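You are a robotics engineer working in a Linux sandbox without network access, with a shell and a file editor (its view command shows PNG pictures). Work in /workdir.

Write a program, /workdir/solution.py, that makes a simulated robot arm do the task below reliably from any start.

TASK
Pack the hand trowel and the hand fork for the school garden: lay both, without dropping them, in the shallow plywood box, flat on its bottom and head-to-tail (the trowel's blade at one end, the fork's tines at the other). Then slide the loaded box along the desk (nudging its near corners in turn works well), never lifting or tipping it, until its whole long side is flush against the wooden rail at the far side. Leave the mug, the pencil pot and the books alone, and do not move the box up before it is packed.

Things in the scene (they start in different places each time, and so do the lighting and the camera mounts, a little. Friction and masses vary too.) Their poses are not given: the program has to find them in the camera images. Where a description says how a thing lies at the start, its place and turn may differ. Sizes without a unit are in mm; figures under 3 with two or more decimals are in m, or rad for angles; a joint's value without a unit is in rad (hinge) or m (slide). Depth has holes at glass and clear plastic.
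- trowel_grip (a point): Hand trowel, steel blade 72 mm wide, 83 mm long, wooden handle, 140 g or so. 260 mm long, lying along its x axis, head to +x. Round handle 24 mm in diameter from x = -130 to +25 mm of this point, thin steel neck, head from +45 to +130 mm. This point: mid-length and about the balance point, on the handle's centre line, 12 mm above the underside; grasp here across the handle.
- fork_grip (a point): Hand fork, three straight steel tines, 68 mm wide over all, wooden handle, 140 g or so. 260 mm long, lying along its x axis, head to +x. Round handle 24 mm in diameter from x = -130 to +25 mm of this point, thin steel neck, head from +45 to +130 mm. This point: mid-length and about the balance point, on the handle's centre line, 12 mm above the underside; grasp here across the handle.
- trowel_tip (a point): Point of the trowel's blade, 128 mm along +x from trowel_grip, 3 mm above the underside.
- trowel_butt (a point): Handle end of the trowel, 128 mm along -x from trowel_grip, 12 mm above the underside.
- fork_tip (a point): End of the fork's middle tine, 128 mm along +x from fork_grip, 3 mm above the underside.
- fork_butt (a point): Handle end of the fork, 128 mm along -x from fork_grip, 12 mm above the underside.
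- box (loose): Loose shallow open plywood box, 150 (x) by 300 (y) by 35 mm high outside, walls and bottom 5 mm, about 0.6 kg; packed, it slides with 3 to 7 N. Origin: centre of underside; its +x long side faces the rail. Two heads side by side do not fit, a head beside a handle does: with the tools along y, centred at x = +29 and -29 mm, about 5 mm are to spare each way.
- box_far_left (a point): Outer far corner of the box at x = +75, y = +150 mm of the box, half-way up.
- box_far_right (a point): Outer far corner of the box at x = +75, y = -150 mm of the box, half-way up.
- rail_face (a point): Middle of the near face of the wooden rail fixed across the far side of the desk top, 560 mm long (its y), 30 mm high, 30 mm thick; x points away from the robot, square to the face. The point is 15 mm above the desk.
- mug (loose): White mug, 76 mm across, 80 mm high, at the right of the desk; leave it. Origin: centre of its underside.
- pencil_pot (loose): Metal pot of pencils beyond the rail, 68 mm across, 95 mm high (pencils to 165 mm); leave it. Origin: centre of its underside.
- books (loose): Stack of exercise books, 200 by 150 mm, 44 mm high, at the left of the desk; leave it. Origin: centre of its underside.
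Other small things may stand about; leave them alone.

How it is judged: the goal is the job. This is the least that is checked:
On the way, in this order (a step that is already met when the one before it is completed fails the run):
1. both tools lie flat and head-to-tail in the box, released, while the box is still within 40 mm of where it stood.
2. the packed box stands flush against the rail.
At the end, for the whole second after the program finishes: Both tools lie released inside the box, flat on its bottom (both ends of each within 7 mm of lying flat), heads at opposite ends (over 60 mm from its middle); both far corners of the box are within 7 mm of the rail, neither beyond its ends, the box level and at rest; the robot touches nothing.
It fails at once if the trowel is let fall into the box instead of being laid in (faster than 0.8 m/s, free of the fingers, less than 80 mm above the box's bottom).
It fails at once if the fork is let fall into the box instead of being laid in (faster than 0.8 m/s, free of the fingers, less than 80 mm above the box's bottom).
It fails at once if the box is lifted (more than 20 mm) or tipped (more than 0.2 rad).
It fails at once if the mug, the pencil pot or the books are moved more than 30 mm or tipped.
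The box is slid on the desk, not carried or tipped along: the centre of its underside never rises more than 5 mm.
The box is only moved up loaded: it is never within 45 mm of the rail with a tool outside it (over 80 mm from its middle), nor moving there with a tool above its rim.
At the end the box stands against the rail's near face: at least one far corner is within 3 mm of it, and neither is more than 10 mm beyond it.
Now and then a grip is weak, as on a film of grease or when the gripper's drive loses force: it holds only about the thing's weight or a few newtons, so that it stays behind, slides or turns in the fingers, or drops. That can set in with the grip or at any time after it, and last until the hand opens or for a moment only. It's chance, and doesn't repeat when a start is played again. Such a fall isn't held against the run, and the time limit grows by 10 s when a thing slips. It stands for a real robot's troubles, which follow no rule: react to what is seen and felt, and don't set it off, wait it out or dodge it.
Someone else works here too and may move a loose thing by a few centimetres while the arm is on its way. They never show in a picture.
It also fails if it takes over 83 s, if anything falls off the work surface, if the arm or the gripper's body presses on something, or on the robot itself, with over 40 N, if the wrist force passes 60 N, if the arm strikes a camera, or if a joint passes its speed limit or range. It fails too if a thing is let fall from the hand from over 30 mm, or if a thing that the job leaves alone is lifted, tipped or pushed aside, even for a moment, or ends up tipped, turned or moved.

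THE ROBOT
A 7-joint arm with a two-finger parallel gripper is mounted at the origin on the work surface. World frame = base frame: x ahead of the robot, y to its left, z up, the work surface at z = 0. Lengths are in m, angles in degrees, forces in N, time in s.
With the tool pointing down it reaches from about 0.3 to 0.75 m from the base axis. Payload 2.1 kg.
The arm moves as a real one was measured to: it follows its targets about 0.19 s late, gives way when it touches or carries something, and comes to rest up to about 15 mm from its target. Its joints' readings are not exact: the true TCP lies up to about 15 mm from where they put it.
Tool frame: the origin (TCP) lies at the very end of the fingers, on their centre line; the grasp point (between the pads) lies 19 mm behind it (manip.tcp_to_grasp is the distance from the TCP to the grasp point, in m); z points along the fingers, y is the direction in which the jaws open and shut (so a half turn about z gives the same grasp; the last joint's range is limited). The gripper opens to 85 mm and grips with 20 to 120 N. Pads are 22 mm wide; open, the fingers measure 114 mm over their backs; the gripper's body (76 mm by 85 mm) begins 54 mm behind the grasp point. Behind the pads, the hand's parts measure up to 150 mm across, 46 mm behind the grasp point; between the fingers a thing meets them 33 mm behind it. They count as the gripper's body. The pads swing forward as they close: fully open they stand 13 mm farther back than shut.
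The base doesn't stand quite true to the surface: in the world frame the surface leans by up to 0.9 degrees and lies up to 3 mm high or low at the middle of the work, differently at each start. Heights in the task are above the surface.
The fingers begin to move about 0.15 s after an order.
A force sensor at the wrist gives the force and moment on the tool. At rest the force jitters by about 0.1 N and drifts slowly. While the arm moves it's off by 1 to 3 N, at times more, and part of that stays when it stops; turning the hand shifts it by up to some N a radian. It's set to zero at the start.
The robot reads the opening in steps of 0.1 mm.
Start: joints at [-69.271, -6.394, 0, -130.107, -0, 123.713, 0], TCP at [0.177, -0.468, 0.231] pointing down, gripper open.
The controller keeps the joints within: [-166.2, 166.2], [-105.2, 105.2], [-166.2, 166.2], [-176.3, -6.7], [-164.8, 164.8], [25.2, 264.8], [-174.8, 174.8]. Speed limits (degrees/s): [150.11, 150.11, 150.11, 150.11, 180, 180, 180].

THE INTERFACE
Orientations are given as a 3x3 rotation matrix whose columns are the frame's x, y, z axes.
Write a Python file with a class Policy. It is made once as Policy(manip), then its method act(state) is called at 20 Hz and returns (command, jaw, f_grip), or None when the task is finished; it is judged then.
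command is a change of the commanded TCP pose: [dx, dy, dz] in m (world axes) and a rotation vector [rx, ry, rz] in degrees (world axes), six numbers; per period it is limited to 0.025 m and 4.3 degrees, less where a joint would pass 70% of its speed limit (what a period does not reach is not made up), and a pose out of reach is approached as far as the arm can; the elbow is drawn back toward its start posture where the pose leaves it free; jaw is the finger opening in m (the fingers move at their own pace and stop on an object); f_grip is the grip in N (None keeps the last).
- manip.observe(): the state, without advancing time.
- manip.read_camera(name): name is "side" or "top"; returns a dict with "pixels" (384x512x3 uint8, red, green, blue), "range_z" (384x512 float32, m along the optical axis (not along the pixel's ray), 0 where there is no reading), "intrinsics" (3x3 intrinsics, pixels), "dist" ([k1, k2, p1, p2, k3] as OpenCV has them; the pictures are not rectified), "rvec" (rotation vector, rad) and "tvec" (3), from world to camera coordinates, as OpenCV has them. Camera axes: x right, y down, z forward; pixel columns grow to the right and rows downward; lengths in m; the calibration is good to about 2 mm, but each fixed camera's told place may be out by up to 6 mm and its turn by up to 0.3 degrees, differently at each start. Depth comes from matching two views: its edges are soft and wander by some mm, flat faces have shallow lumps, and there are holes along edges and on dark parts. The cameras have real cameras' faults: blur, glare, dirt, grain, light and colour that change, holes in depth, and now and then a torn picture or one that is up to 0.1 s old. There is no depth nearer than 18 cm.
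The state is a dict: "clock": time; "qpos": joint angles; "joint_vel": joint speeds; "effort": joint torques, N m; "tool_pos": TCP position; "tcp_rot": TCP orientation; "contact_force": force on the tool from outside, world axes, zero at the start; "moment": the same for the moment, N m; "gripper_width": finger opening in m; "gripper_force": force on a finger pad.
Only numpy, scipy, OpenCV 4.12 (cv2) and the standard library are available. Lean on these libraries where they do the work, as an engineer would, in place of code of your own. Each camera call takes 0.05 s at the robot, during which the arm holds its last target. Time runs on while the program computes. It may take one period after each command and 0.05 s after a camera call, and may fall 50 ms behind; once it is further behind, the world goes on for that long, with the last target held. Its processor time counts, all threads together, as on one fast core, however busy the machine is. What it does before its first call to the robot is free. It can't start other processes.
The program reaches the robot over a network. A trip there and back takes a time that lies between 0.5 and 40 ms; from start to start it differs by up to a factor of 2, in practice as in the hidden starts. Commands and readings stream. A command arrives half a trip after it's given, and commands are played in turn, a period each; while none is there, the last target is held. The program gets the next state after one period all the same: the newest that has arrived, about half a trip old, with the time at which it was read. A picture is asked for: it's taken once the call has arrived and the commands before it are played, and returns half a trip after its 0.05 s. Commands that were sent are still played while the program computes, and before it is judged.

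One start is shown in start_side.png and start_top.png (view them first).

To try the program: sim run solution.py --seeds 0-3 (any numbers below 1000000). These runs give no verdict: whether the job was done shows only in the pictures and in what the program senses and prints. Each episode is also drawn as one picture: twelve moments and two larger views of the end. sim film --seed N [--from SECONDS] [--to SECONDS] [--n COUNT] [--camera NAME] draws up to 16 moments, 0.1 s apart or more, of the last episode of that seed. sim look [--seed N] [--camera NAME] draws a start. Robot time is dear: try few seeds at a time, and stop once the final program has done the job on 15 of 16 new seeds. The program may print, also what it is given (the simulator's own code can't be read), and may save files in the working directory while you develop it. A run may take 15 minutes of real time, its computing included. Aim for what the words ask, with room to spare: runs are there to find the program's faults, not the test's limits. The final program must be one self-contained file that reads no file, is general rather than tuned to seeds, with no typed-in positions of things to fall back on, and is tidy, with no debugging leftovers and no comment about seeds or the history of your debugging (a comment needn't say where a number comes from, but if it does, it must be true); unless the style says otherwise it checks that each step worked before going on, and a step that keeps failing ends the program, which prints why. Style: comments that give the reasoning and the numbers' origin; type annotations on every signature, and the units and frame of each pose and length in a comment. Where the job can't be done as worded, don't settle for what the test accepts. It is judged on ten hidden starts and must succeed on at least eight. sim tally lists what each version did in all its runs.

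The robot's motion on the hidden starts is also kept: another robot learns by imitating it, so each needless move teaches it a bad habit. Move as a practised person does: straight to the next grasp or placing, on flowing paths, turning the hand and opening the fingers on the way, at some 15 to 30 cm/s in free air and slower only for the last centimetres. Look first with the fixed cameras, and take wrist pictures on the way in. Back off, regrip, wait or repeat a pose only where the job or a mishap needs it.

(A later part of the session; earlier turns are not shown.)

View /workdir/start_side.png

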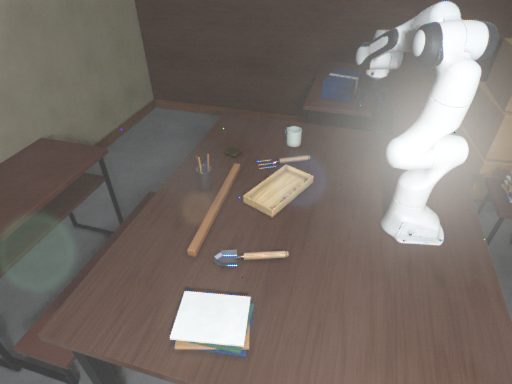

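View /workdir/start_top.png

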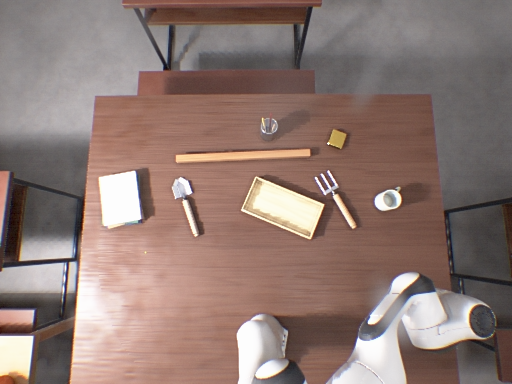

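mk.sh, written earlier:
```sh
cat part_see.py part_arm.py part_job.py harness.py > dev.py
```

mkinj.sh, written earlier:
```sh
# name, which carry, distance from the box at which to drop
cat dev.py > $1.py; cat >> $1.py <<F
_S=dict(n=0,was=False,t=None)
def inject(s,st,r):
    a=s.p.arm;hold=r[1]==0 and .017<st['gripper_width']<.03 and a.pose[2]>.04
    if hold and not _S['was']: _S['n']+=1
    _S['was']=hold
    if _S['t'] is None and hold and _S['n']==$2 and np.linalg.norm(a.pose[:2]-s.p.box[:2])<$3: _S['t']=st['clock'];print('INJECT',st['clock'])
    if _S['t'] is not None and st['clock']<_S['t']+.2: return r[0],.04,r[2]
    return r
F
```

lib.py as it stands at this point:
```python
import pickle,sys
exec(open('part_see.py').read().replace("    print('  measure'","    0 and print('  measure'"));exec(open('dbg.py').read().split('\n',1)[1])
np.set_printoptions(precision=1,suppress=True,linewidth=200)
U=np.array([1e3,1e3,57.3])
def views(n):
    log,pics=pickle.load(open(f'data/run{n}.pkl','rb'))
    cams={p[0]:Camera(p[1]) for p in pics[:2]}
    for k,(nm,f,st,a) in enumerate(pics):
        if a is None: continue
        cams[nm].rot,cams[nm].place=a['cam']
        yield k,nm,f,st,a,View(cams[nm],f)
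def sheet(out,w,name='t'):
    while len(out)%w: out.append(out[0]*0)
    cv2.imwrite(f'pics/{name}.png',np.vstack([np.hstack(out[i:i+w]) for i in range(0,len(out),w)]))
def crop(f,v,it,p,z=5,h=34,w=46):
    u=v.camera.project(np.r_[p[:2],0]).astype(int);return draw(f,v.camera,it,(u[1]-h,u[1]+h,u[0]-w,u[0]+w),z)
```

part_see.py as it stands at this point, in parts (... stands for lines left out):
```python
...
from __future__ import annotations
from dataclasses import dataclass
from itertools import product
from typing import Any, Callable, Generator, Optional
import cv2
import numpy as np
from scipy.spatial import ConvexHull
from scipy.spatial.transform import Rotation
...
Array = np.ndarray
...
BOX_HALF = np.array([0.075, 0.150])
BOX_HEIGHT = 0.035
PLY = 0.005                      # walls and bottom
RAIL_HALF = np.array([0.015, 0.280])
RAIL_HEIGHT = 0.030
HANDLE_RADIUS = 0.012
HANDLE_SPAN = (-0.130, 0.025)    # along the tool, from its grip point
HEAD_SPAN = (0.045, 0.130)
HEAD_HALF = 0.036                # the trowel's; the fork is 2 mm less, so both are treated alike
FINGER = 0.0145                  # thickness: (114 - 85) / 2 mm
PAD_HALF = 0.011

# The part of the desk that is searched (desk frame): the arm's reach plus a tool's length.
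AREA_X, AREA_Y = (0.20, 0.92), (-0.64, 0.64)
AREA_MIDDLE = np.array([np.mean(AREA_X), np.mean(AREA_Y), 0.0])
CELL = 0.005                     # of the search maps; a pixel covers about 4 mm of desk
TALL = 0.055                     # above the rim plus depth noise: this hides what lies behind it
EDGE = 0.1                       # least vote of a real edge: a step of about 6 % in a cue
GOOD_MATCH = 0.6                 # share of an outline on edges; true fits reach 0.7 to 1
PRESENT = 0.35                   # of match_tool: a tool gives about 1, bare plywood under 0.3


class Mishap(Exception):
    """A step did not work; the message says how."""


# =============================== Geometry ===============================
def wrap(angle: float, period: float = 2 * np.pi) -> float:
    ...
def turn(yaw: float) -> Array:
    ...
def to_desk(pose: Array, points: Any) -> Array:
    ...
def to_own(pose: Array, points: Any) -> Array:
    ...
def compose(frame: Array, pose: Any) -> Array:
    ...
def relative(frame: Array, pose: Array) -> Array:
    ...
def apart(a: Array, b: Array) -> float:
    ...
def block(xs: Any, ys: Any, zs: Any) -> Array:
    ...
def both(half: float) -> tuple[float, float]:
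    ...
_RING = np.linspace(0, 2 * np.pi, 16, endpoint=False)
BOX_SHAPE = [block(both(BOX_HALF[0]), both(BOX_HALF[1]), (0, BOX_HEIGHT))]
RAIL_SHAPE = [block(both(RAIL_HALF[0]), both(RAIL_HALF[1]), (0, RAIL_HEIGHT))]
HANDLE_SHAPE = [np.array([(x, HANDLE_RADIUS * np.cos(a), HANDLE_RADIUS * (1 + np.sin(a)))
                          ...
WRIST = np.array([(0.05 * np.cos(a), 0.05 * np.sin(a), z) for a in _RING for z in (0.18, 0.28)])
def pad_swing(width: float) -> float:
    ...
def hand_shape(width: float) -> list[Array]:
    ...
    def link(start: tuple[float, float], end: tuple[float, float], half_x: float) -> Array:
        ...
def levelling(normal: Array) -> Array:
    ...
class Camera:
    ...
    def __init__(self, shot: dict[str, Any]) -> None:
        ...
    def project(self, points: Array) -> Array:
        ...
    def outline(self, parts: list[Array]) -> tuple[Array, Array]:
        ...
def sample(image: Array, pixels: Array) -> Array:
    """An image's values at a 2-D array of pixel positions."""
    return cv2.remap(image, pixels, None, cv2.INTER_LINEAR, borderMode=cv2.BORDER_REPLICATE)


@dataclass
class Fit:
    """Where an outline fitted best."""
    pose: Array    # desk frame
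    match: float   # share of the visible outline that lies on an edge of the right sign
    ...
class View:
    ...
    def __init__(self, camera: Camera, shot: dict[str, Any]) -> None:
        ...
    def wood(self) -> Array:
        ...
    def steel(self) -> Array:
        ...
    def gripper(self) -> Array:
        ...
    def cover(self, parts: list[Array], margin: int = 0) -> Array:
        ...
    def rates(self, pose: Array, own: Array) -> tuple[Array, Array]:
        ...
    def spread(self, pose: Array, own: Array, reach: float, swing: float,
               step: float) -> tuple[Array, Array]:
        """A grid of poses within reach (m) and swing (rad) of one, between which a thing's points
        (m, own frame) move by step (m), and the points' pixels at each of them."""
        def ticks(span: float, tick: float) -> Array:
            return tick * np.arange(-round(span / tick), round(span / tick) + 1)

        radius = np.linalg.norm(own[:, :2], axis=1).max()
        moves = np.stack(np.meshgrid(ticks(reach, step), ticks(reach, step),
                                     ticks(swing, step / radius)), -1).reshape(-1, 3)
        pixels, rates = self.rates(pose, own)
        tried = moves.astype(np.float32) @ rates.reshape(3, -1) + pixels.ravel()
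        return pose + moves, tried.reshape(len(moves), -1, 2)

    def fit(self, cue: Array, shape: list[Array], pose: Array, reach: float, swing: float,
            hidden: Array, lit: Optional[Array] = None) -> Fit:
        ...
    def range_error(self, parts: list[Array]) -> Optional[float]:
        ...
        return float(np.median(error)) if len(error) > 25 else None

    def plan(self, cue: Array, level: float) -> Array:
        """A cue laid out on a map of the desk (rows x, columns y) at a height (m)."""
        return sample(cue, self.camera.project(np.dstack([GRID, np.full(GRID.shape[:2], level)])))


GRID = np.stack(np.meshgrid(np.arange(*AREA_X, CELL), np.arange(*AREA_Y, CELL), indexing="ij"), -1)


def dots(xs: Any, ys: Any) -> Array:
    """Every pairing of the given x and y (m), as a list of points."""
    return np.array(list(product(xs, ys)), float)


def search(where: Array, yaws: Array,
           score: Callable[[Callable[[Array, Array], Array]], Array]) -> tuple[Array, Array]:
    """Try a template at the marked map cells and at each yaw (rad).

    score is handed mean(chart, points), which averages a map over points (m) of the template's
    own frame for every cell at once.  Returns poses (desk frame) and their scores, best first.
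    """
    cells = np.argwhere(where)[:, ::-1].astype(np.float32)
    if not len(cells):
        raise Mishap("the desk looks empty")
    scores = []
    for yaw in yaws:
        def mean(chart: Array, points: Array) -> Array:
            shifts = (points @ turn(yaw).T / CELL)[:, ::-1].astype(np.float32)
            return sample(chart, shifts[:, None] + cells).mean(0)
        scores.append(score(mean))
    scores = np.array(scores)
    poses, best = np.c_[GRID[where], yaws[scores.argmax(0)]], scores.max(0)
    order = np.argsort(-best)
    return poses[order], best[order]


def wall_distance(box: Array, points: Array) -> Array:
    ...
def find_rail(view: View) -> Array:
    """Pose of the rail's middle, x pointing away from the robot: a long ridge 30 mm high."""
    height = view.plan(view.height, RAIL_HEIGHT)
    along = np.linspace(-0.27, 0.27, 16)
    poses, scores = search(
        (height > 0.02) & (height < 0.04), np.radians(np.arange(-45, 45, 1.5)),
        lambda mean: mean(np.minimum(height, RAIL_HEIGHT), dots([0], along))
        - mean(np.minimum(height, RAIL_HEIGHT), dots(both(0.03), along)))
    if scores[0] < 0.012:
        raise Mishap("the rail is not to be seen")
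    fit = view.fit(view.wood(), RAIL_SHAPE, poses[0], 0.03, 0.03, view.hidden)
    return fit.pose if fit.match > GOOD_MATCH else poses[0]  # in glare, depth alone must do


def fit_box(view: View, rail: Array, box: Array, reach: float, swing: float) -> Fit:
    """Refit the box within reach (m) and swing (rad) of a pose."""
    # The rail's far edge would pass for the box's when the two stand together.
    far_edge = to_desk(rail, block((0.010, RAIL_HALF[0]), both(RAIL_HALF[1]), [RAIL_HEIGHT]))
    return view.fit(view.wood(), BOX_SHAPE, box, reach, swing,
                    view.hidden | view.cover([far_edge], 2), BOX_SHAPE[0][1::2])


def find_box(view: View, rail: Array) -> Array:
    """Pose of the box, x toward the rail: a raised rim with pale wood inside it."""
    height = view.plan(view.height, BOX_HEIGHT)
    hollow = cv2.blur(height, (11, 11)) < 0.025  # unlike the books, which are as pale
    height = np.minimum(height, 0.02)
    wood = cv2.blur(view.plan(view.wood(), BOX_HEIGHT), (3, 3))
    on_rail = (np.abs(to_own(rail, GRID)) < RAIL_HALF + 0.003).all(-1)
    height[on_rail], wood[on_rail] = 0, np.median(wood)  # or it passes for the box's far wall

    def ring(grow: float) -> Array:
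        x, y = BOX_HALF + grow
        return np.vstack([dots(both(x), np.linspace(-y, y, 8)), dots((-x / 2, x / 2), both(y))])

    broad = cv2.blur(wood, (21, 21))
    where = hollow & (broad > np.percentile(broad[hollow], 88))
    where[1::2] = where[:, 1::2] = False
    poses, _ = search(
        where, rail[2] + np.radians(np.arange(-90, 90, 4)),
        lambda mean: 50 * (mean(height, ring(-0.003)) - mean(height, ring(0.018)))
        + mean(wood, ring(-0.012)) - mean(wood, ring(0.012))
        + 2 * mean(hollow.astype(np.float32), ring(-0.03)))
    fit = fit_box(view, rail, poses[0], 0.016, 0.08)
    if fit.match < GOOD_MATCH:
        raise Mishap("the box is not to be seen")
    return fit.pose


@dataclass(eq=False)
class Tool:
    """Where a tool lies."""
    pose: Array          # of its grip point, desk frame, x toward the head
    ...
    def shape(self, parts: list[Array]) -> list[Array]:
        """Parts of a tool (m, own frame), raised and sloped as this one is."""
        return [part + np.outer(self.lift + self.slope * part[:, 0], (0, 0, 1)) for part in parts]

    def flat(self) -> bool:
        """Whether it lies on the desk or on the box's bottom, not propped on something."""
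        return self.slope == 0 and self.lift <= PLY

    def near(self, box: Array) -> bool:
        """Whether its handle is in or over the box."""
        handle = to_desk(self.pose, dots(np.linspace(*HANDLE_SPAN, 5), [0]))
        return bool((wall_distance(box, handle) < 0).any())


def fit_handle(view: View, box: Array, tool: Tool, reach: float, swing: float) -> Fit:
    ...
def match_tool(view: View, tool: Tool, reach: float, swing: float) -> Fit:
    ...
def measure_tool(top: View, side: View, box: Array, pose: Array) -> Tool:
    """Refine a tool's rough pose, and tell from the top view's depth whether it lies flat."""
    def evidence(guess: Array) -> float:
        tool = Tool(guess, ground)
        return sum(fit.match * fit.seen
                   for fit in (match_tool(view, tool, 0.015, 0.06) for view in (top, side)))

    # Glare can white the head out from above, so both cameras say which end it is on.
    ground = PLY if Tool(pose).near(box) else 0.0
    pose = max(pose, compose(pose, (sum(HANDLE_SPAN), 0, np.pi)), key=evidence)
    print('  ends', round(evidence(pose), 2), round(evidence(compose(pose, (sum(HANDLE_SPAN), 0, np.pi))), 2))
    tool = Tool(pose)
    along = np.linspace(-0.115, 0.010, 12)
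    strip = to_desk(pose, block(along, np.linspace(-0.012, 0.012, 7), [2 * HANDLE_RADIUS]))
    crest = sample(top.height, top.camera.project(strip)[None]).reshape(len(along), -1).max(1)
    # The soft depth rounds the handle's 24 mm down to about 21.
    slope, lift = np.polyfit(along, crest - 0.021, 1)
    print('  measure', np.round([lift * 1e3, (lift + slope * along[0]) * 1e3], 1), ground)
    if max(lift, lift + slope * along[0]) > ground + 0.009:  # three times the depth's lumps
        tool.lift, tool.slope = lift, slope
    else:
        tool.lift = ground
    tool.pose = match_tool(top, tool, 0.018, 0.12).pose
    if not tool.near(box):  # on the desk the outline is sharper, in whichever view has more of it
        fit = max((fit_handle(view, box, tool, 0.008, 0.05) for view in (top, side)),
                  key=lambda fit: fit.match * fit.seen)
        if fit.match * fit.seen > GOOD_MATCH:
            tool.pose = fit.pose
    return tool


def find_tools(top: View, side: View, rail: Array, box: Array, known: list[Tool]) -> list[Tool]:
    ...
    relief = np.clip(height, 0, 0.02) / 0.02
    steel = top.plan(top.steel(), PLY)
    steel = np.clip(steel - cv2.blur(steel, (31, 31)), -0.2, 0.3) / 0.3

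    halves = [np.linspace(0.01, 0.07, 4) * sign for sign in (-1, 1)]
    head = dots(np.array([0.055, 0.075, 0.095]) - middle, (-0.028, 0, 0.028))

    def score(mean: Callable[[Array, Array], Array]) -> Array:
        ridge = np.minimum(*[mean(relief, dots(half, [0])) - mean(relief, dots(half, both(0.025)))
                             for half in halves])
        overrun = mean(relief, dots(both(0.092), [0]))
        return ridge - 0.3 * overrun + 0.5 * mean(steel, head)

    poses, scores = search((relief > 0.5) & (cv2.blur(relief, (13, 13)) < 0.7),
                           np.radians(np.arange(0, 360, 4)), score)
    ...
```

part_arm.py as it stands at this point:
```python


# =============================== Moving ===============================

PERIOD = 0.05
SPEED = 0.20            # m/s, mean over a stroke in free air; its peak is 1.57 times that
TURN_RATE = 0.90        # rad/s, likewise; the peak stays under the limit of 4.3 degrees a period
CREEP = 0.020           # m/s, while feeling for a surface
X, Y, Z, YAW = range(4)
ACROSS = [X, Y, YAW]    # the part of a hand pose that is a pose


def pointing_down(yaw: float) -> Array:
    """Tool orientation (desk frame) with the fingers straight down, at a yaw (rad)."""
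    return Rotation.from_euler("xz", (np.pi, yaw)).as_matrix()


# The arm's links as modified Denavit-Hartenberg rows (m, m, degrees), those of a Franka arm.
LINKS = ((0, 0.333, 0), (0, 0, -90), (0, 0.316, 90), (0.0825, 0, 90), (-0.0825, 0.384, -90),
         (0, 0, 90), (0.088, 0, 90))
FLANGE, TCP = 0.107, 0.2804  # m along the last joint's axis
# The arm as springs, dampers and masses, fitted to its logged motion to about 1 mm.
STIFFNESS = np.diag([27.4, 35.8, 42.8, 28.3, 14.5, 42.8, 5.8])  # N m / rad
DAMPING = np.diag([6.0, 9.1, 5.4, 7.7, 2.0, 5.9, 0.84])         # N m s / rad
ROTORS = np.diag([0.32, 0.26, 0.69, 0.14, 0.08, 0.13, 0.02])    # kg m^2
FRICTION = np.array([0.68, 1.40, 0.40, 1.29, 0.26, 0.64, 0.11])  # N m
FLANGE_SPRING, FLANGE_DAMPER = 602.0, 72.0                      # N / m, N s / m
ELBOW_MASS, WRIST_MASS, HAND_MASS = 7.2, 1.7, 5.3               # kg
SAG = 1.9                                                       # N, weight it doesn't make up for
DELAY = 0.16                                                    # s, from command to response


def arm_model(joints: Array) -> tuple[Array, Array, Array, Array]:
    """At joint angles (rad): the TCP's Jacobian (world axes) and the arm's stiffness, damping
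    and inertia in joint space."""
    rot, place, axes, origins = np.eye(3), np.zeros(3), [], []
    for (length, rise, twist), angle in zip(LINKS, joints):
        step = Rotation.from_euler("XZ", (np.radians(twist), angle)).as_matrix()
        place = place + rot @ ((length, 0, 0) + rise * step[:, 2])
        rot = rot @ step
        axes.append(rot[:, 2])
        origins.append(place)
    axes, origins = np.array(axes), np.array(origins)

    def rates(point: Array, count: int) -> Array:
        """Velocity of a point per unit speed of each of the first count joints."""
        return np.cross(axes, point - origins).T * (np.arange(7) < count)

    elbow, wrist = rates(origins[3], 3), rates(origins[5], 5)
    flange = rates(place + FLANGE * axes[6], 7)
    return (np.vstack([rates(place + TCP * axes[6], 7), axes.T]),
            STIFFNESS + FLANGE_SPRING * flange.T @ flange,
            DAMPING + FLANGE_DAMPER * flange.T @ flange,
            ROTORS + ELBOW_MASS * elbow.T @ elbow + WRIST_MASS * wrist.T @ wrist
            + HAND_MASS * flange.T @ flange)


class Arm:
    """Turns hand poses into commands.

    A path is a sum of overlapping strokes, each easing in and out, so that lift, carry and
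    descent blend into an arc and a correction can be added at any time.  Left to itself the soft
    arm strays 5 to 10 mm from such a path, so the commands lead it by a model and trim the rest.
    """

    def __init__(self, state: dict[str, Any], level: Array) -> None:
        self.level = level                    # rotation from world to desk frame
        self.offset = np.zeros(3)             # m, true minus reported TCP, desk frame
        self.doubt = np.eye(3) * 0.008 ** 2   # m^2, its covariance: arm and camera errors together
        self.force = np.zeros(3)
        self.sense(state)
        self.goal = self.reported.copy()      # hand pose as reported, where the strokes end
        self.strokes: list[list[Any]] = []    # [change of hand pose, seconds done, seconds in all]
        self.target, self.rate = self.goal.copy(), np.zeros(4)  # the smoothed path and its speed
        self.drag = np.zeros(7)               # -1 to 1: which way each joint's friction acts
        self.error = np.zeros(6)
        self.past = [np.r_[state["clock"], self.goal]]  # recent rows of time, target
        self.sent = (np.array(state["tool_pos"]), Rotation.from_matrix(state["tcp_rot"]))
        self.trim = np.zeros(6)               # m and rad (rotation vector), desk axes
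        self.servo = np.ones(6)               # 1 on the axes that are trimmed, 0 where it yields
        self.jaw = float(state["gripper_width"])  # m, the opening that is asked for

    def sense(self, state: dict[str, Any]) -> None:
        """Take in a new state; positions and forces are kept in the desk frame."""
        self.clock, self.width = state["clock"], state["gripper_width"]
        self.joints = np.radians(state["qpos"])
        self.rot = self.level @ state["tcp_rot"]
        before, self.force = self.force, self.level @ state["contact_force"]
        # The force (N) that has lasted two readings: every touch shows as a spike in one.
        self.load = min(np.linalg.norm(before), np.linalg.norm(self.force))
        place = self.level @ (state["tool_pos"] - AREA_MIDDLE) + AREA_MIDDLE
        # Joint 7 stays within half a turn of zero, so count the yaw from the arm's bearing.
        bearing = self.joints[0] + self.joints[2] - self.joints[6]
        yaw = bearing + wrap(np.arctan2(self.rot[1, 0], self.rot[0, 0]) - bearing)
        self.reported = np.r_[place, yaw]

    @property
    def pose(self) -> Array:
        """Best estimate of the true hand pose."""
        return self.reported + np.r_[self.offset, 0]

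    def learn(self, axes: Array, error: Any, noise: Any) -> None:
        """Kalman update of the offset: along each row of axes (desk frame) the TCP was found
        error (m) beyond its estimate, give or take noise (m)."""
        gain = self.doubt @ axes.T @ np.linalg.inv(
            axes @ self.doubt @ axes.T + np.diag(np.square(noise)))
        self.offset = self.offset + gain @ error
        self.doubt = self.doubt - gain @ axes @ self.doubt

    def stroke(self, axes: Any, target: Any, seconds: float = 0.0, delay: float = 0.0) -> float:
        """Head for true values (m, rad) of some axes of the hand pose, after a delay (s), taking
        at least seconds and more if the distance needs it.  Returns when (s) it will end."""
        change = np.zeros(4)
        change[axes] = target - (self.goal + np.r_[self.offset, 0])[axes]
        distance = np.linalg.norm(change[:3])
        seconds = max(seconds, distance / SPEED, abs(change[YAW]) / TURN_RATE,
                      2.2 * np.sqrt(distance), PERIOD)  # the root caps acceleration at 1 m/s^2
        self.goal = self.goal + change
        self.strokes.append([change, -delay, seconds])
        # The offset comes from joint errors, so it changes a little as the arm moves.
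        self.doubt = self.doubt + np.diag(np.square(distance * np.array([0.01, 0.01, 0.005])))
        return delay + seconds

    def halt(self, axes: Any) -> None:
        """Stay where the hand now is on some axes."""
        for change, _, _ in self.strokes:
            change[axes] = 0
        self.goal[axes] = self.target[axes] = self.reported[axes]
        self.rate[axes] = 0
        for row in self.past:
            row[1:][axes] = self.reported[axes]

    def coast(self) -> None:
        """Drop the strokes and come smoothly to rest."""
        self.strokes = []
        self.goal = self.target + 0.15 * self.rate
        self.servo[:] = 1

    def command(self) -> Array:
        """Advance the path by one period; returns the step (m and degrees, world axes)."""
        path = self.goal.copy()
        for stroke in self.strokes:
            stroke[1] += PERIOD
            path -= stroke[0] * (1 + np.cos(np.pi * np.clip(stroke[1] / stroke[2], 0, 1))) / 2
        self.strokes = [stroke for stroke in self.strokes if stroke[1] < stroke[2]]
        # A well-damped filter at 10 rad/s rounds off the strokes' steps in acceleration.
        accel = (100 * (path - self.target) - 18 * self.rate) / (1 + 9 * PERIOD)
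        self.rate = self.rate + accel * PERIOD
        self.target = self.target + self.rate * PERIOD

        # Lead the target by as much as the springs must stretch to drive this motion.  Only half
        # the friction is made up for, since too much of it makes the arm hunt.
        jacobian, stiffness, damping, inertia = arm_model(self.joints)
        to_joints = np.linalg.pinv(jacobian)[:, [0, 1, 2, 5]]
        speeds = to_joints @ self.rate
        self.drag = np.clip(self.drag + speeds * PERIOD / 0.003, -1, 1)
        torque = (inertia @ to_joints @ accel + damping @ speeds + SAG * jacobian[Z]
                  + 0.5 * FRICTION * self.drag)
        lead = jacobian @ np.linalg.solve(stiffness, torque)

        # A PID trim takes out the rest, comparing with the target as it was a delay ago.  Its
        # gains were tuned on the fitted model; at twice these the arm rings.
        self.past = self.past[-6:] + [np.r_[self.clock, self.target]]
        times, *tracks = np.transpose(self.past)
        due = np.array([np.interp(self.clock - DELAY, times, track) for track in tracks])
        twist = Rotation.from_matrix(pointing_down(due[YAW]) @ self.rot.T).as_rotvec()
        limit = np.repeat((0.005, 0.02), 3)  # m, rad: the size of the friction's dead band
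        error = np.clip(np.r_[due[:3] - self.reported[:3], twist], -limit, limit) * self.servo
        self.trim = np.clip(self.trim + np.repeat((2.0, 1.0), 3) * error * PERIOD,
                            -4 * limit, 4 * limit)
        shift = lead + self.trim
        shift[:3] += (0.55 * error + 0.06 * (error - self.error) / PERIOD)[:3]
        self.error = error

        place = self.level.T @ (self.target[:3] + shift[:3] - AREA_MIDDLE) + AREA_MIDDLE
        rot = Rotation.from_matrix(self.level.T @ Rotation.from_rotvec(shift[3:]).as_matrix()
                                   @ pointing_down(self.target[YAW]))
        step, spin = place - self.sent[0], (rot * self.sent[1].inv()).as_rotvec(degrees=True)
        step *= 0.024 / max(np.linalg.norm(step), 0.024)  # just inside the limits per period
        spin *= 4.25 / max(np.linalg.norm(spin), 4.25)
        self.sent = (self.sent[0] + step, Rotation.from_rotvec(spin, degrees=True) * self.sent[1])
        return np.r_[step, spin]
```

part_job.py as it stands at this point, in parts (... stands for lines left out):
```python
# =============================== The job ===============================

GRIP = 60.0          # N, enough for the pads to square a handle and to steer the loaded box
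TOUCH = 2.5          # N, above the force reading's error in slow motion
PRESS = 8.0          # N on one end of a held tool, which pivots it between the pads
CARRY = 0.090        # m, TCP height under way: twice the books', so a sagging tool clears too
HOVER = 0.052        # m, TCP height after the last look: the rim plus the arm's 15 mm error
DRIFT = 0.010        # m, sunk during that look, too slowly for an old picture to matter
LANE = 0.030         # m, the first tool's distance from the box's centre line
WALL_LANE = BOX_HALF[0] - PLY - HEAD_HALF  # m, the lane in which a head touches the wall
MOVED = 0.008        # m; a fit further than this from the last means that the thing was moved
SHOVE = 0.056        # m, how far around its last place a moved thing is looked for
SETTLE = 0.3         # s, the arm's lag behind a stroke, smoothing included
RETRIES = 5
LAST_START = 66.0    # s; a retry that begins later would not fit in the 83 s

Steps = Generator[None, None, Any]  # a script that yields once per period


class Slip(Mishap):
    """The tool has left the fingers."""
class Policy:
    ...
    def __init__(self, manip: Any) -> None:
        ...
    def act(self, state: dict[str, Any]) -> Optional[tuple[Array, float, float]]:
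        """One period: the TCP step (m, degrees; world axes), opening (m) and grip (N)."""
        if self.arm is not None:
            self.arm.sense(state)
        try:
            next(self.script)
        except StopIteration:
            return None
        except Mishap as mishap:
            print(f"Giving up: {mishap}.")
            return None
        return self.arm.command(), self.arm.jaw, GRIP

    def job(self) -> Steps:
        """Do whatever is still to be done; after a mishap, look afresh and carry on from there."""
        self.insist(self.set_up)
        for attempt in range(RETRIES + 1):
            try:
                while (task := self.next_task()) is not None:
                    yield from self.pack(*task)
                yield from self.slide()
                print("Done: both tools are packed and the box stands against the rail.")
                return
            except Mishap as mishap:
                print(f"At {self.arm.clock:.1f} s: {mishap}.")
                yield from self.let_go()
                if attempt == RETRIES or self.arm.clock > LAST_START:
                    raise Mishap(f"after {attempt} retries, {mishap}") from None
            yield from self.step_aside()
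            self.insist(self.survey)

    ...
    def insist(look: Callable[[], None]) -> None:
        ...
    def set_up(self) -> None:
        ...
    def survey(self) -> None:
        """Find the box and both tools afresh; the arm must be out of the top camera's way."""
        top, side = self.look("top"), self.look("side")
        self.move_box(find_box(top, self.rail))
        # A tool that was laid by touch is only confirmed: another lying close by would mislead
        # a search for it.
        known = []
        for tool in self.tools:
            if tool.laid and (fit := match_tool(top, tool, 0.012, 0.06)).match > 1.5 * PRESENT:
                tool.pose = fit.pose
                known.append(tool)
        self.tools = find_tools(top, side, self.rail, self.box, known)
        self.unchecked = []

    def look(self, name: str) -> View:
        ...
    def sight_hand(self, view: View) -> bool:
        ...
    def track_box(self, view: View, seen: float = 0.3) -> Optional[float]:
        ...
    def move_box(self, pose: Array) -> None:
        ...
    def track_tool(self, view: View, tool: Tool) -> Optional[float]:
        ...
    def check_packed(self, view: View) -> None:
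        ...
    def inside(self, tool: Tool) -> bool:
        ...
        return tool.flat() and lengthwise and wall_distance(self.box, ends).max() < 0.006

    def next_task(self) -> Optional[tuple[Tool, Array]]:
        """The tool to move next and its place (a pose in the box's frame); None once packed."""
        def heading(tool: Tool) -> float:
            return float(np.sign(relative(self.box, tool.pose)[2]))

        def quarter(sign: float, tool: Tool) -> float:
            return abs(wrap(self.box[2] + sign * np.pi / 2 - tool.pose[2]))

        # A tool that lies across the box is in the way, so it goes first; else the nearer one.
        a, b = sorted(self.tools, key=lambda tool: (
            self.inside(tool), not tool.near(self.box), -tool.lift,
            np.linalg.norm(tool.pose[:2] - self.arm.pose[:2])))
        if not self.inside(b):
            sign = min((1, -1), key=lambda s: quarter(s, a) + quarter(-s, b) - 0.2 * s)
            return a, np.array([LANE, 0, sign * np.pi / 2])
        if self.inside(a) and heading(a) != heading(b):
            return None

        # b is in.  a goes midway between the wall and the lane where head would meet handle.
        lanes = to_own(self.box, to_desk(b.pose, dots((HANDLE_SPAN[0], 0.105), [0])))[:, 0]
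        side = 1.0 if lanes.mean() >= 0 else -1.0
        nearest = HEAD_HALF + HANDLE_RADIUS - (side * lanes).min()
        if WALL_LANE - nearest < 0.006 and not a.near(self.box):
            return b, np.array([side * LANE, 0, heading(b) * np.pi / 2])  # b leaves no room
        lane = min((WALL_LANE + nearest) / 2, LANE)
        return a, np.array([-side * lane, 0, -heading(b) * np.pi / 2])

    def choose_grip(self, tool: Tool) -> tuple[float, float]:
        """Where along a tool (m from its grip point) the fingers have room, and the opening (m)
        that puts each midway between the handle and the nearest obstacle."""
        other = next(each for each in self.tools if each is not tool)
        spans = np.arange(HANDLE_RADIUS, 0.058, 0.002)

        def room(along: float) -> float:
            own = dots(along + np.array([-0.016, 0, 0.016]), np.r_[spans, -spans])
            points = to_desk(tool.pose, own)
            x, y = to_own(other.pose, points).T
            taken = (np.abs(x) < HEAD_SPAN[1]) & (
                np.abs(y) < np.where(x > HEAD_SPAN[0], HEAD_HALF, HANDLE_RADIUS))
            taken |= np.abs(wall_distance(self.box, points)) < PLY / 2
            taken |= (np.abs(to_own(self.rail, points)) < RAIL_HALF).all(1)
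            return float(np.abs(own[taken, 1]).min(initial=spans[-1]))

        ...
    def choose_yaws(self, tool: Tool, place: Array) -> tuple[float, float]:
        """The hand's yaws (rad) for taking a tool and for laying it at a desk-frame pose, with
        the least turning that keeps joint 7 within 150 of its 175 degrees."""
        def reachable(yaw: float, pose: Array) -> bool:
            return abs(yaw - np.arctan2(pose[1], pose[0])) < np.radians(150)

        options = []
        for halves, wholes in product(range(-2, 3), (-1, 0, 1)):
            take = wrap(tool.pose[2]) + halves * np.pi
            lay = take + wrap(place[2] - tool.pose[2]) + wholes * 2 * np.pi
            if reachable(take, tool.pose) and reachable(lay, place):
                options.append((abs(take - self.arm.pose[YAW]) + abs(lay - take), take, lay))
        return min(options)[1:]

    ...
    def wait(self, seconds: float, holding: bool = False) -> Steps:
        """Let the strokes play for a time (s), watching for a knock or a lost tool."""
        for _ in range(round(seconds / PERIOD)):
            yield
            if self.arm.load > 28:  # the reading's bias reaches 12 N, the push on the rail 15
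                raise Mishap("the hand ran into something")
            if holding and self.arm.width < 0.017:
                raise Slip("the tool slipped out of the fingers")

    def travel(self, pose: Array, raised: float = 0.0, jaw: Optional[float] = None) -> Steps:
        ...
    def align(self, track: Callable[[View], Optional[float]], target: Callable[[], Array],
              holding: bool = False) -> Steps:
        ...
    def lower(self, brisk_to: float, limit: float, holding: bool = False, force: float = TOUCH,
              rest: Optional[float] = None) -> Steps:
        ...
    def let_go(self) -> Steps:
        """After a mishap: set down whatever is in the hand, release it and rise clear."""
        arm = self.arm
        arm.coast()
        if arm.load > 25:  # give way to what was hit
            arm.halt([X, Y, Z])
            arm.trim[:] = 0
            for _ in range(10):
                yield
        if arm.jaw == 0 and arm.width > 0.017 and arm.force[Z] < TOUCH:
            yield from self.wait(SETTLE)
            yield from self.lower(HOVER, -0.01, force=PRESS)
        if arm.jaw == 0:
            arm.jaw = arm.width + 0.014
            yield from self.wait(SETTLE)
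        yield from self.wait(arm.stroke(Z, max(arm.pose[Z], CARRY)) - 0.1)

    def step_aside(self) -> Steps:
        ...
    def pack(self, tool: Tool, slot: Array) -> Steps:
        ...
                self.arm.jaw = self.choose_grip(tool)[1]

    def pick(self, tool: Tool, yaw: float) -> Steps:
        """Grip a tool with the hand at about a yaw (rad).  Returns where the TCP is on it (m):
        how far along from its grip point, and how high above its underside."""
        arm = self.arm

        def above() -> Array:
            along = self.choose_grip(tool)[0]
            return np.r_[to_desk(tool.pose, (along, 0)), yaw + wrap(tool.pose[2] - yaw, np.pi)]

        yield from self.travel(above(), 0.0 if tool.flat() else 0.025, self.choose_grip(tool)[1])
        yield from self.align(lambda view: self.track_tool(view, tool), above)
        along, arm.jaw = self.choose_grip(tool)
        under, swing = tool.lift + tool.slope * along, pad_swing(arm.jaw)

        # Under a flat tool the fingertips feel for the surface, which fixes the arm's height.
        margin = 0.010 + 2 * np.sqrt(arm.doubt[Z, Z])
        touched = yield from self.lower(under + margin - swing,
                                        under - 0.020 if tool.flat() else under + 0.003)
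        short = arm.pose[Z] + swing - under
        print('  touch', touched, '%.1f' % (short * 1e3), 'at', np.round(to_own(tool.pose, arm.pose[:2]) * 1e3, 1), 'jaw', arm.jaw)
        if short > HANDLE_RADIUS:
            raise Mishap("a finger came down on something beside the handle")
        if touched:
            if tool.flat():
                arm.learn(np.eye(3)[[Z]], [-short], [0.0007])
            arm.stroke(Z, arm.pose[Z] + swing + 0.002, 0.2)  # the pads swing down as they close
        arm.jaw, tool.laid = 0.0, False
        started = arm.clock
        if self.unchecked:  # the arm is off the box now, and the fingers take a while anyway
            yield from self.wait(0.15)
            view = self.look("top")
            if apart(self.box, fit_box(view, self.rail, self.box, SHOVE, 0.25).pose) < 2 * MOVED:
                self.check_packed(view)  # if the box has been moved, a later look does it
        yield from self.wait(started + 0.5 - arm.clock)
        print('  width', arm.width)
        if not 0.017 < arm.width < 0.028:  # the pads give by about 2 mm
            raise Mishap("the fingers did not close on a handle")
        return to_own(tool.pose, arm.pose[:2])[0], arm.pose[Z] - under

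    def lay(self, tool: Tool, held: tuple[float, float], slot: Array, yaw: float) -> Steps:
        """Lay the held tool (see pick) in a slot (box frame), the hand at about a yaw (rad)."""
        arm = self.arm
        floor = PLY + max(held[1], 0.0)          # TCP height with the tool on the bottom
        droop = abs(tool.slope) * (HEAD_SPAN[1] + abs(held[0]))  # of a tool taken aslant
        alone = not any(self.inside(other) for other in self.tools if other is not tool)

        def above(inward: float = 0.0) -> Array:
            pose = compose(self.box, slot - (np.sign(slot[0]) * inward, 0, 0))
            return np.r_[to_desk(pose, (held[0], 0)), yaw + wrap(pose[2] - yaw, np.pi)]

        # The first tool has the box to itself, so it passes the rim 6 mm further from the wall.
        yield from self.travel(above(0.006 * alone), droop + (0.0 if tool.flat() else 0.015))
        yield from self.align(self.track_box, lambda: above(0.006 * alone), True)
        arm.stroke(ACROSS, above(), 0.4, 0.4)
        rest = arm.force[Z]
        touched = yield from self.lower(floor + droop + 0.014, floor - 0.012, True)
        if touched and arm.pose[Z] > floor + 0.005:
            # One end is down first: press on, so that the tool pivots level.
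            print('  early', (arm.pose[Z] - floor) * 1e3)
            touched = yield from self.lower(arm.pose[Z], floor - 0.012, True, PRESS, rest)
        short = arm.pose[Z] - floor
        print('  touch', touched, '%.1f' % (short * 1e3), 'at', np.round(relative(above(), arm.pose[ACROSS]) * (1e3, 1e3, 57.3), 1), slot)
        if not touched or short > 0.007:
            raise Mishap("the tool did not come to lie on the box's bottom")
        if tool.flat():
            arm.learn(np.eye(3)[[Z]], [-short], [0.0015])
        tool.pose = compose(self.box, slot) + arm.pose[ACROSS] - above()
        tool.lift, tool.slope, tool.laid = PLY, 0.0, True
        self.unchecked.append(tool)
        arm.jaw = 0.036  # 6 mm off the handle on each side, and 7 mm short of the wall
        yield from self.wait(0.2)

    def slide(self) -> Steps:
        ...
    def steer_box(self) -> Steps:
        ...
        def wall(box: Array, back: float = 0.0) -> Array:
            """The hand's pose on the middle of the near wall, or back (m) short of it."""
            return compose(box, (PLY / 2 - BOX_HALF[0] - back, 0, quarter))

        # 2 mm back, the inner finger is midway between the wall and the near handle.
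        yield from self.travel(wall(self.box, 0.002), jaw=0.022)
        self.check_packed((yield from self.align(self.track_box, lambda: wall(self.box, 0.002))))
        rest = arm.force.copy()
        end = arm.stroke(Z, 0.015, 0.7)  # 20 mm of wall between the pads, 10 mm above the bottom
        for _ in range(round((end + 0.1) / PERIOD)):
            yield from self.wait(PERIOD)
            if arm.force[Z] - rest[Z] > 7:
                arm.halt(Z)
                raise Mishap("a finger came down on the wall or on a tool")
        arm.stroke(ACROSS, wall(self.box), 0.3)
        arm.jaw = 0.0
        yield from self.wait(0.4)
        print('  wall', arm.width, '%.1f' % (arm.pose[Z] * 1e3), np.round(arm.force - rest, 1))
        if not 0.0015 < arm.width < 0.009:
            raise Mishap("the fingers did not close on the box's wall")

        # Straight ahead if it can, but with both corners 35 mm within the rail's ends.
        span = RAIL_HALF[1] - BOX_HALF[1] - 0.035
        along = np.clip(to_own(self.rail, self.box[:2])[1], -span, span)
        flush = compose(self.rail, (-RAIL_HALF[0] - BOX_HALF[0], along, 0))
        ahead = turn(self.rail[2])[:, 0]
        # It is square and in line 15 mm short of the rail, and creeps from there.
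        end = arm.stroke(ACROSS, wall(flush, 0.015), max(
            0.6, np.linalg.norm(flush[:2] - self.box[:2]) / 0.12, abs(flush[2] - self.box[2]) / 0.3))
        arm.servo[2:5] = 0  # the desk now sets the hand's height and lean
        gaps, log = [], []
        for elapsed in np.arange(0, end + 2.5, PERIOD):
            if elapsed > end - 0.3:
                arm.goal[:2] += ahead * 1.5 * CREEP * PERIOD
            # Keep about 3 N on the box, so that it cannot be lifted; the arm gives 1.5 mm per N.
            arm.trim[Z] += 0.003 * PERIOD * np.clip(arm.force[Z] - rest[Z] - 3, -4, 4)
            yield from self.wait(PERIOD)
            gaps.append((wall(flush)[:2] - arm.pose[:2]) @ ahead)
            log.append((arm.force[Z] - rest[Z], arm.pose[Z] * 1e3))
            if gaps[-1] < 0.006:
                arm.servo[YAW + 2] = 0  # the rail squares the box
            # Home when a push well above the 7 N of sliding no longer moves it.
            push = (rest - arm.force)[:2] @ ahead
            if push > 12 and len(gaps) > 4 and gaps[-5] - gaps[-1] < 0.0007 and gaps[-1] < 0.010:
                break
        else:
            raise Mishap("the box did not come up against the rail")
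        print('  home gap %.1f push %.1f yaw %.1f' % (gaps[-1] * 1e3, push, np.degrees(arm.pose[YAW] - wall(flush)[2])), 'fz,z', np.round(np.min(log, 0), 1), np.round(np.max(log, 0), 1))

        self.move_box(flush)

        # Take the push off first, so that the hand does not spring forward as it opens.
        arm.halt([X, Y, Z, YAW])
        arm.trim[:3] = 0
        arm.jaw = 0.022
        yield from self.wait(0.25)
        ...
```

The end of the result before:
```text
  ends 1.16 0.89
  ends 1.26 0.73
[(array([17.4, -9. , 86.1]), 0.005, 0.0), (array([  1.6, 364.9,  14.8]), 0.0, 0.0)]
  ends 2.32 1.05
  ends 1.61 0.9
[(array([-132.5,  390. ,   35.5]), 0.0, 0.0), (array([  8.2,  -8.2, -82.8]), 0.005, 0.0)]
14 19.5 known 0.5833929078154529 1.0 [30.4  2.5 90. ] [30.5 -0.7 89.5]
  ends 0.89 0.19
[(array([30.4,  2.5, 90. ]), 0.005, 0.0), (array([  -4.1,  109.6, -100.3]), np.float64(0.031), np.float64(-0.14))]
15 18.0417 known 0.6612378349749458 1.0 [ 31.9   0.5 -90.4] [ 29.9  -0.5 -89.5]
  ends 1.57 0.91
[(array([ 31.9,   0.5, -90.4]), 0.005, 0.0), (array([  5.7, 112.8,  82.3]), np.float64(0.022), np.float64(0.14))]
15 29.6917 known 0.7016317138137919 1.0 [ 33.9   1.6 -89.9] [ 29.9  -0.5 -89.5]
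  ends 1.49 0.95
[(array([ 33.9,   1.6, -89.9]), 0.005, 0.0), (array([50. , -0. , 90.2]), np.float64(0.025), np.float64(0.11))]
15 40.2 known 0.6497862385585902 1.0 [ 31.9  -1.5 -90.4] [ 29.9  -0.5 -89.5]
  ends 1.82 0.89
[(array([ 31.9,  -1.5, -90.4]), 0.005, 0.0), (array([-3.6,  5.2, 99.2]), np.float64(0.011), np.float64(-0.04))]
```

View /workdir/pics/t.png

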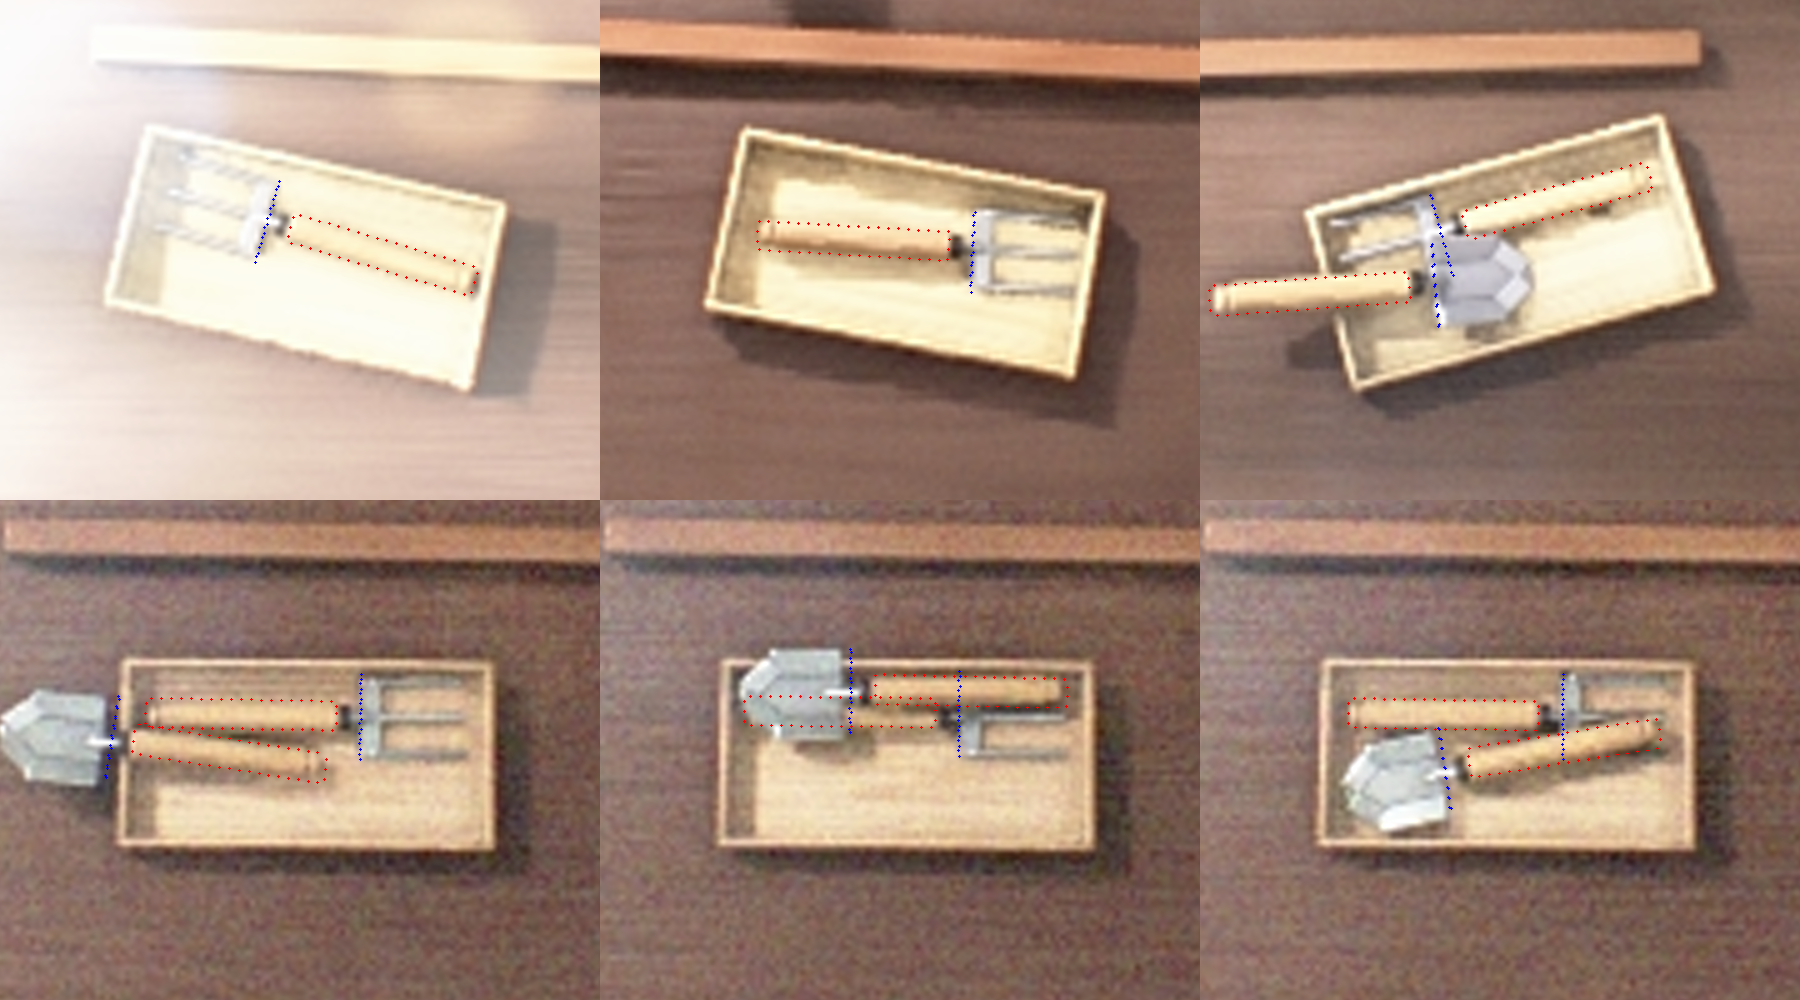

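```bash
cd /workdir && python3 - <<'E'
def edit(name, pairs):
    s=open(name).read()
    for a,b in pairs:
        assert s.count(a)==1,(name,a,s.count(a))
        s=s.replace(a,b)
    open(name,'w').write(s)

edit('part_see.py',[
("PRESENT = 0.35                   # of match_tool: a tool gives about 1, bare plywood under 0.3\n",
 "PRESENT = 0.35                   # of match_tool: a tool gives 0.6 to 1, bare plywood under 0.3\n"),
("TALL = 0.055                     # above the rim plus depth noise: this hides what lies behind it",
 "TALL = 0.055                     # m, the rim plus depth noise: anything taller hides things"),
("CELL = 0.005                     # of the search maps; a pixel covers about 4 mm of desk",
 "CELL = 0.005                     # m, of the search maps; a pixel covers about 4 mm of desk"),
("# The part of the desk that is searched (desk frame)","# The part of the desk that is searched (m, desk frame)"),
('''    pose: Array    # desk frame
    match''','''    pose: Array    # m and rad, desk frame
    match'''),
("    pose: Array          # of its grip point, desk frame, x toward the head","    pose: Array          # m and rad, desk frame: its grip point, x toward the head"),
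('''GRID = np.stack(np.meshgrid(np.arange(*AREA_X, CELL), np.arange(*AREA_Y, CELL), indexing="ij"), -1)


''',''),
('''TALL = 0.055 ''','''GRID = np.stack(np.meshgrid(np.arange(*AREA_X, CELL), np.arange(*AREA_Y, CELL), indexing="ij"), -1)
TALL = 0.055 '''),
('''    """Pose of the rail's middle, x pointing away from the robot: a long ridge 30 mm high."""''',
 '''    """Pose (desk frame) of the rail's middle, x away from the robot: a long ridge 30 mm high."""'''),
('''    if scores[0] < 0.012:
''','''    if scores[0] < 0.012:  # m; the soft depth blunts the ridge, but not to less than this
'''),
('''    """Refit the box within reach (m) and swing (rad) of a pose."""''','''    """Refit the box within reach (m) and swing (rad) of a pose; both poses in the desk frame."""'''),
('''    """Pose of the box, x toward the rail: a raised rim with pale wood inside it."""''','''    """Pose (desk frame) of the box, x toward the rail: a raised rim with pale wood inside it."""'''),
('''    def ring(grow: float) -> Array:
''','''    def ring(grow: float) -> Array:
        """Points (m, box frame) on the box's outline, grown outward by grow (m)."""
'''),
('''    broad = cv2.blur(wood, (21, 21))
''','''    # To save time, only every other cell of the palest eighth of the desk is tried as its middle.
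    broad = cv2.blur(wood, (21, 21))
'''),
('''        def ticks(span: float, tick: float) -> Array:
''','''        def ticks(span: float, tick: float) -> Array:
            """Multiples of tick from about -span to +span."""
'''),
('''        def mean(chart: Array, points: Array) -> Array:
''','''        def mean(chart: Array, points: Array) -> Array:
            """A map's mean over points (m, template frame), for each cell at this yaw."""
'''),
('''    """Refine a tool's rough pose, and tell from the top view's depth whether it lies flat."""
    def evidence(guess: Array) -> float:
''','''    """Refine a tool's rough pose (desk frame), and tell by depth whether it lies flat."""
    def evidence(guess: Array) -> float:
        """How well both pictures bear out a pose (desk frame)."""
'''),
('''    def score(mean: Callable[[Array, Array], Array]) -> Array:
''','''    def score(mean: Callable[[Array, Array], Array]) -> Array:
        """Both halves of the handle stand out, the ridge ends with it, and the head is steel."""
'''),
('''    def near(self, box: Array) -> bool:
        """Whether its handle is in or over the box."""''','''    def near(self, box: Array) -> bool:
        """Whether its handle is in or over the box (a pose, desk frame)."""'''),
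])
edit('part_arm.py',[
("X, Y, Z, YAW = range(4)\n","X, Y, Z, YAW = range(4)\nLEAN, SPIN = [3, 4], 5  # in a six-axis motion: the turns about x and y, and that about z\n"),
("        self.force = np.zeros(3)\n","        self.force = np.zeros(3)              # N on the hand from outside, desk axes\n"),
("        self.error = np.zeros(6)\n","        self.error = np.zeros(6)              # m and rad, desk axes: the last tracking error\n"),
('''        self.sent = (np.array(state["tool_pos"]), Rotation.from_matrix(state["tcp_rot"]))
''','''        # The commanded TCP pose (m and a rotation, world frame): the sum of all commands.
        self.sent = (np.array(state["tool_pos"]), Rotation.from_matrix(state["tcp_rot"]))
'''),
('''        self.reported = np.r_[place, yaw]
''','''        self.reported = np.r_[place, yaw]  # hand pose (m and rad, desk frame) by the joints
'''),
('''"""Best estimate of the true hand pose."""''','''"""Best estimate of the true hand pose (m and rad, desk frame)."""'''),
("[:, [0, 1, 2, 5]]","[:, [X, Y, Z, SPIN]]"),
('''        # gains were tuned on the fitted model; at twice these the arm rings.''','''        # gains were tuned on the fitted model.'''),
('''        """Velocity of a point per unit speed of each of the first count joints."""''','''        """Velocity of a point (m, world frame) per rad/s of each of the first count joints."""'''),
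])
edit('part_job.py',[
("match > 1.5 * PRESENT:","match > PRESENT + 0.1:"),
('''        # A tool that was laid by touch is only confirmed: another lying close by would mislead
        # a search for it.
''','''        # A tool laid by touch is only confirmed, with a margin: the other one lying close by
        # would mislead a search for it.
'''),
("        gaps, log = [], []\n","        gaps = []  # m, from the hand to where it would be with the box flush\n"),
("            log.append((arm.force[Z] - rest[Z], arm.pose[Z] * 1e3))\n",""),
(", 'fz,z', np.round(np.min(log, 0), 1), np.round(np.max(log, 0), 1))\n\n",")\n"),
("arm.servo[2:5] = 0","arm.servo[[Z, *LEAN]] = 0"),
("arm.servo[YAW + 2] = 0","arm.servo[SPIN] = 0"),
('''        def heading(tool: Tool) -> float:
''','''        def heading(tool: Tool) -> float:
            """+1 or -1: the end of the box (its y) that a tool's head points to."""
'''),
('''        def quarter(sign: float, tool: Tool) -> float:
''','''        def quarter(sign: float, tool: Tool) -> float:
            """The turn (rad) that would give a tool that heading."""
'''),
('''        def room(along: float) -> float:
''','''        def room(along: float) -> float:
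            """Distance (m) from the handle's centre line to the nearest obstacle on either side."""
'''),
('''        def reachable(yaw: float, pose: Array) -> bool:
''','''        def reachable(yaw: float, pose: Array) -> bool:
            """Whether the hand can have a yaw (rad) above a pose (desk frame)."""
'''),
('''        def above() -> Array:
''','''        def above() -> Array:
            """The hand's pose (desk frame) over the place to grip."""
'''),
('''        def above(inward: float = 0.0) -> Array:
''','''        def above(inward: float = 0.0) -> Array:
            """The hand's pose (desk frame) over the slot, or inward (m) of it."""
'''),
('''            """The hand's pose on the middle of the near wall, or back (m) short of it."""''',
 '''            """The hand's pose (desk frame) on the near wall's middle, or back (m) short of it."""'''),
("        floor = PLY + max(held[1], 0.0)          # TCP height with the tool on the bottom\n        droop = abs(tool.slope) * (HEAD_SPAN[1] + abs(held[0]))  # of a tool taken aslant",
 "        floor = PLY + max(held[1], 0.0)  # m, TCP height with the tool on the bottom\n        droop = abs(tool.slope) * (HEAD_SPAN[1] + abs(held[0]))  # m, of a tool taken aslant"),
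("        if not 0.0015 < arm.width < 0.009:\n","        if not 0.0015 < arm.width < 0.009:  # 5 mm of plywood, less what the pads give\n"),
("            if holding and self.arm.width < 0.017:\n","            if holding and self.arm.width < HOLDING:\n"),
("arm.width > 0.017 and","arm.width > HOLDING and"),
("if not 0.017 < arm.width < 0.028:  # the pads give by about 2 mm","if not HOLDING < arm.width < 2 * HANDLE_RADIUS + 0.004:"),
("TOUCH = 2.5 ","HOLDING = 0.017      # m, least opening on a handle: its 24 mm, less 2 that the pads give and 5 spare\nTOUCH = 2.5 "),
('''                print("Done: both tools are packed and the box stands against the rail.")''','''                print(f"Done at {self.arm.clock:.1f} s: the packed box stands against the rail.")'''),
("RETRIES = 5\n","RETRIES = 5          # at about 10 s each, as many as the time limit has room for\n"),
("        arm.jaw = 0.036  # 6 mm off","        arm.jaw = 0.036  # m: 6 mm off"),
("            return None\n        return self.arm.command()","            return None\n        return self.arm.command()"),
])
E
cat > build.sh <<'E'
cat part_see.py part_arm.py part_job.py | grep -v "^ *print('" > solution.py
E
sh build.sh; sh mk.sh; sh mkinj.sh injB 2 .2; python3 -m py_compile solution.py; awk 'length>100{print FILENAME": "FNR": "length}' solution.py; grep -n "print" solution.py; python3 -m pyflakes solution.py 2>&1 | head; python3 - <<'E'
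import ast
t=ast.parse(open('/workdir/solution.py').read())
for n in ast.walk(t):
    if isinstance(n,ast.FunctionDef):
        if n.returns is None or any(a.annotation is None and a.arg!='self' for a in n.args.args): print('unannotated',n.name)
        if not ast.get_docstring(n): print('nodoc',n.name)
E
```

```text
solution.py: 770: 101
solution.py: 1251: 101
812:            print(f"Giving up: {mishap}.")
824:                print(f"Done at {self.arm.clock:.1f} s: the packed box stands against the rail.")
827:                print(f"At {self.arm.clock:.1f} s: {mishap}.")
1126:                print(f"At {self.arm.clock:.1f} s: {slip}; taking it again.")
nodoc __init__
nodoc __init__
nodoc __init__
nodoc __init__
```

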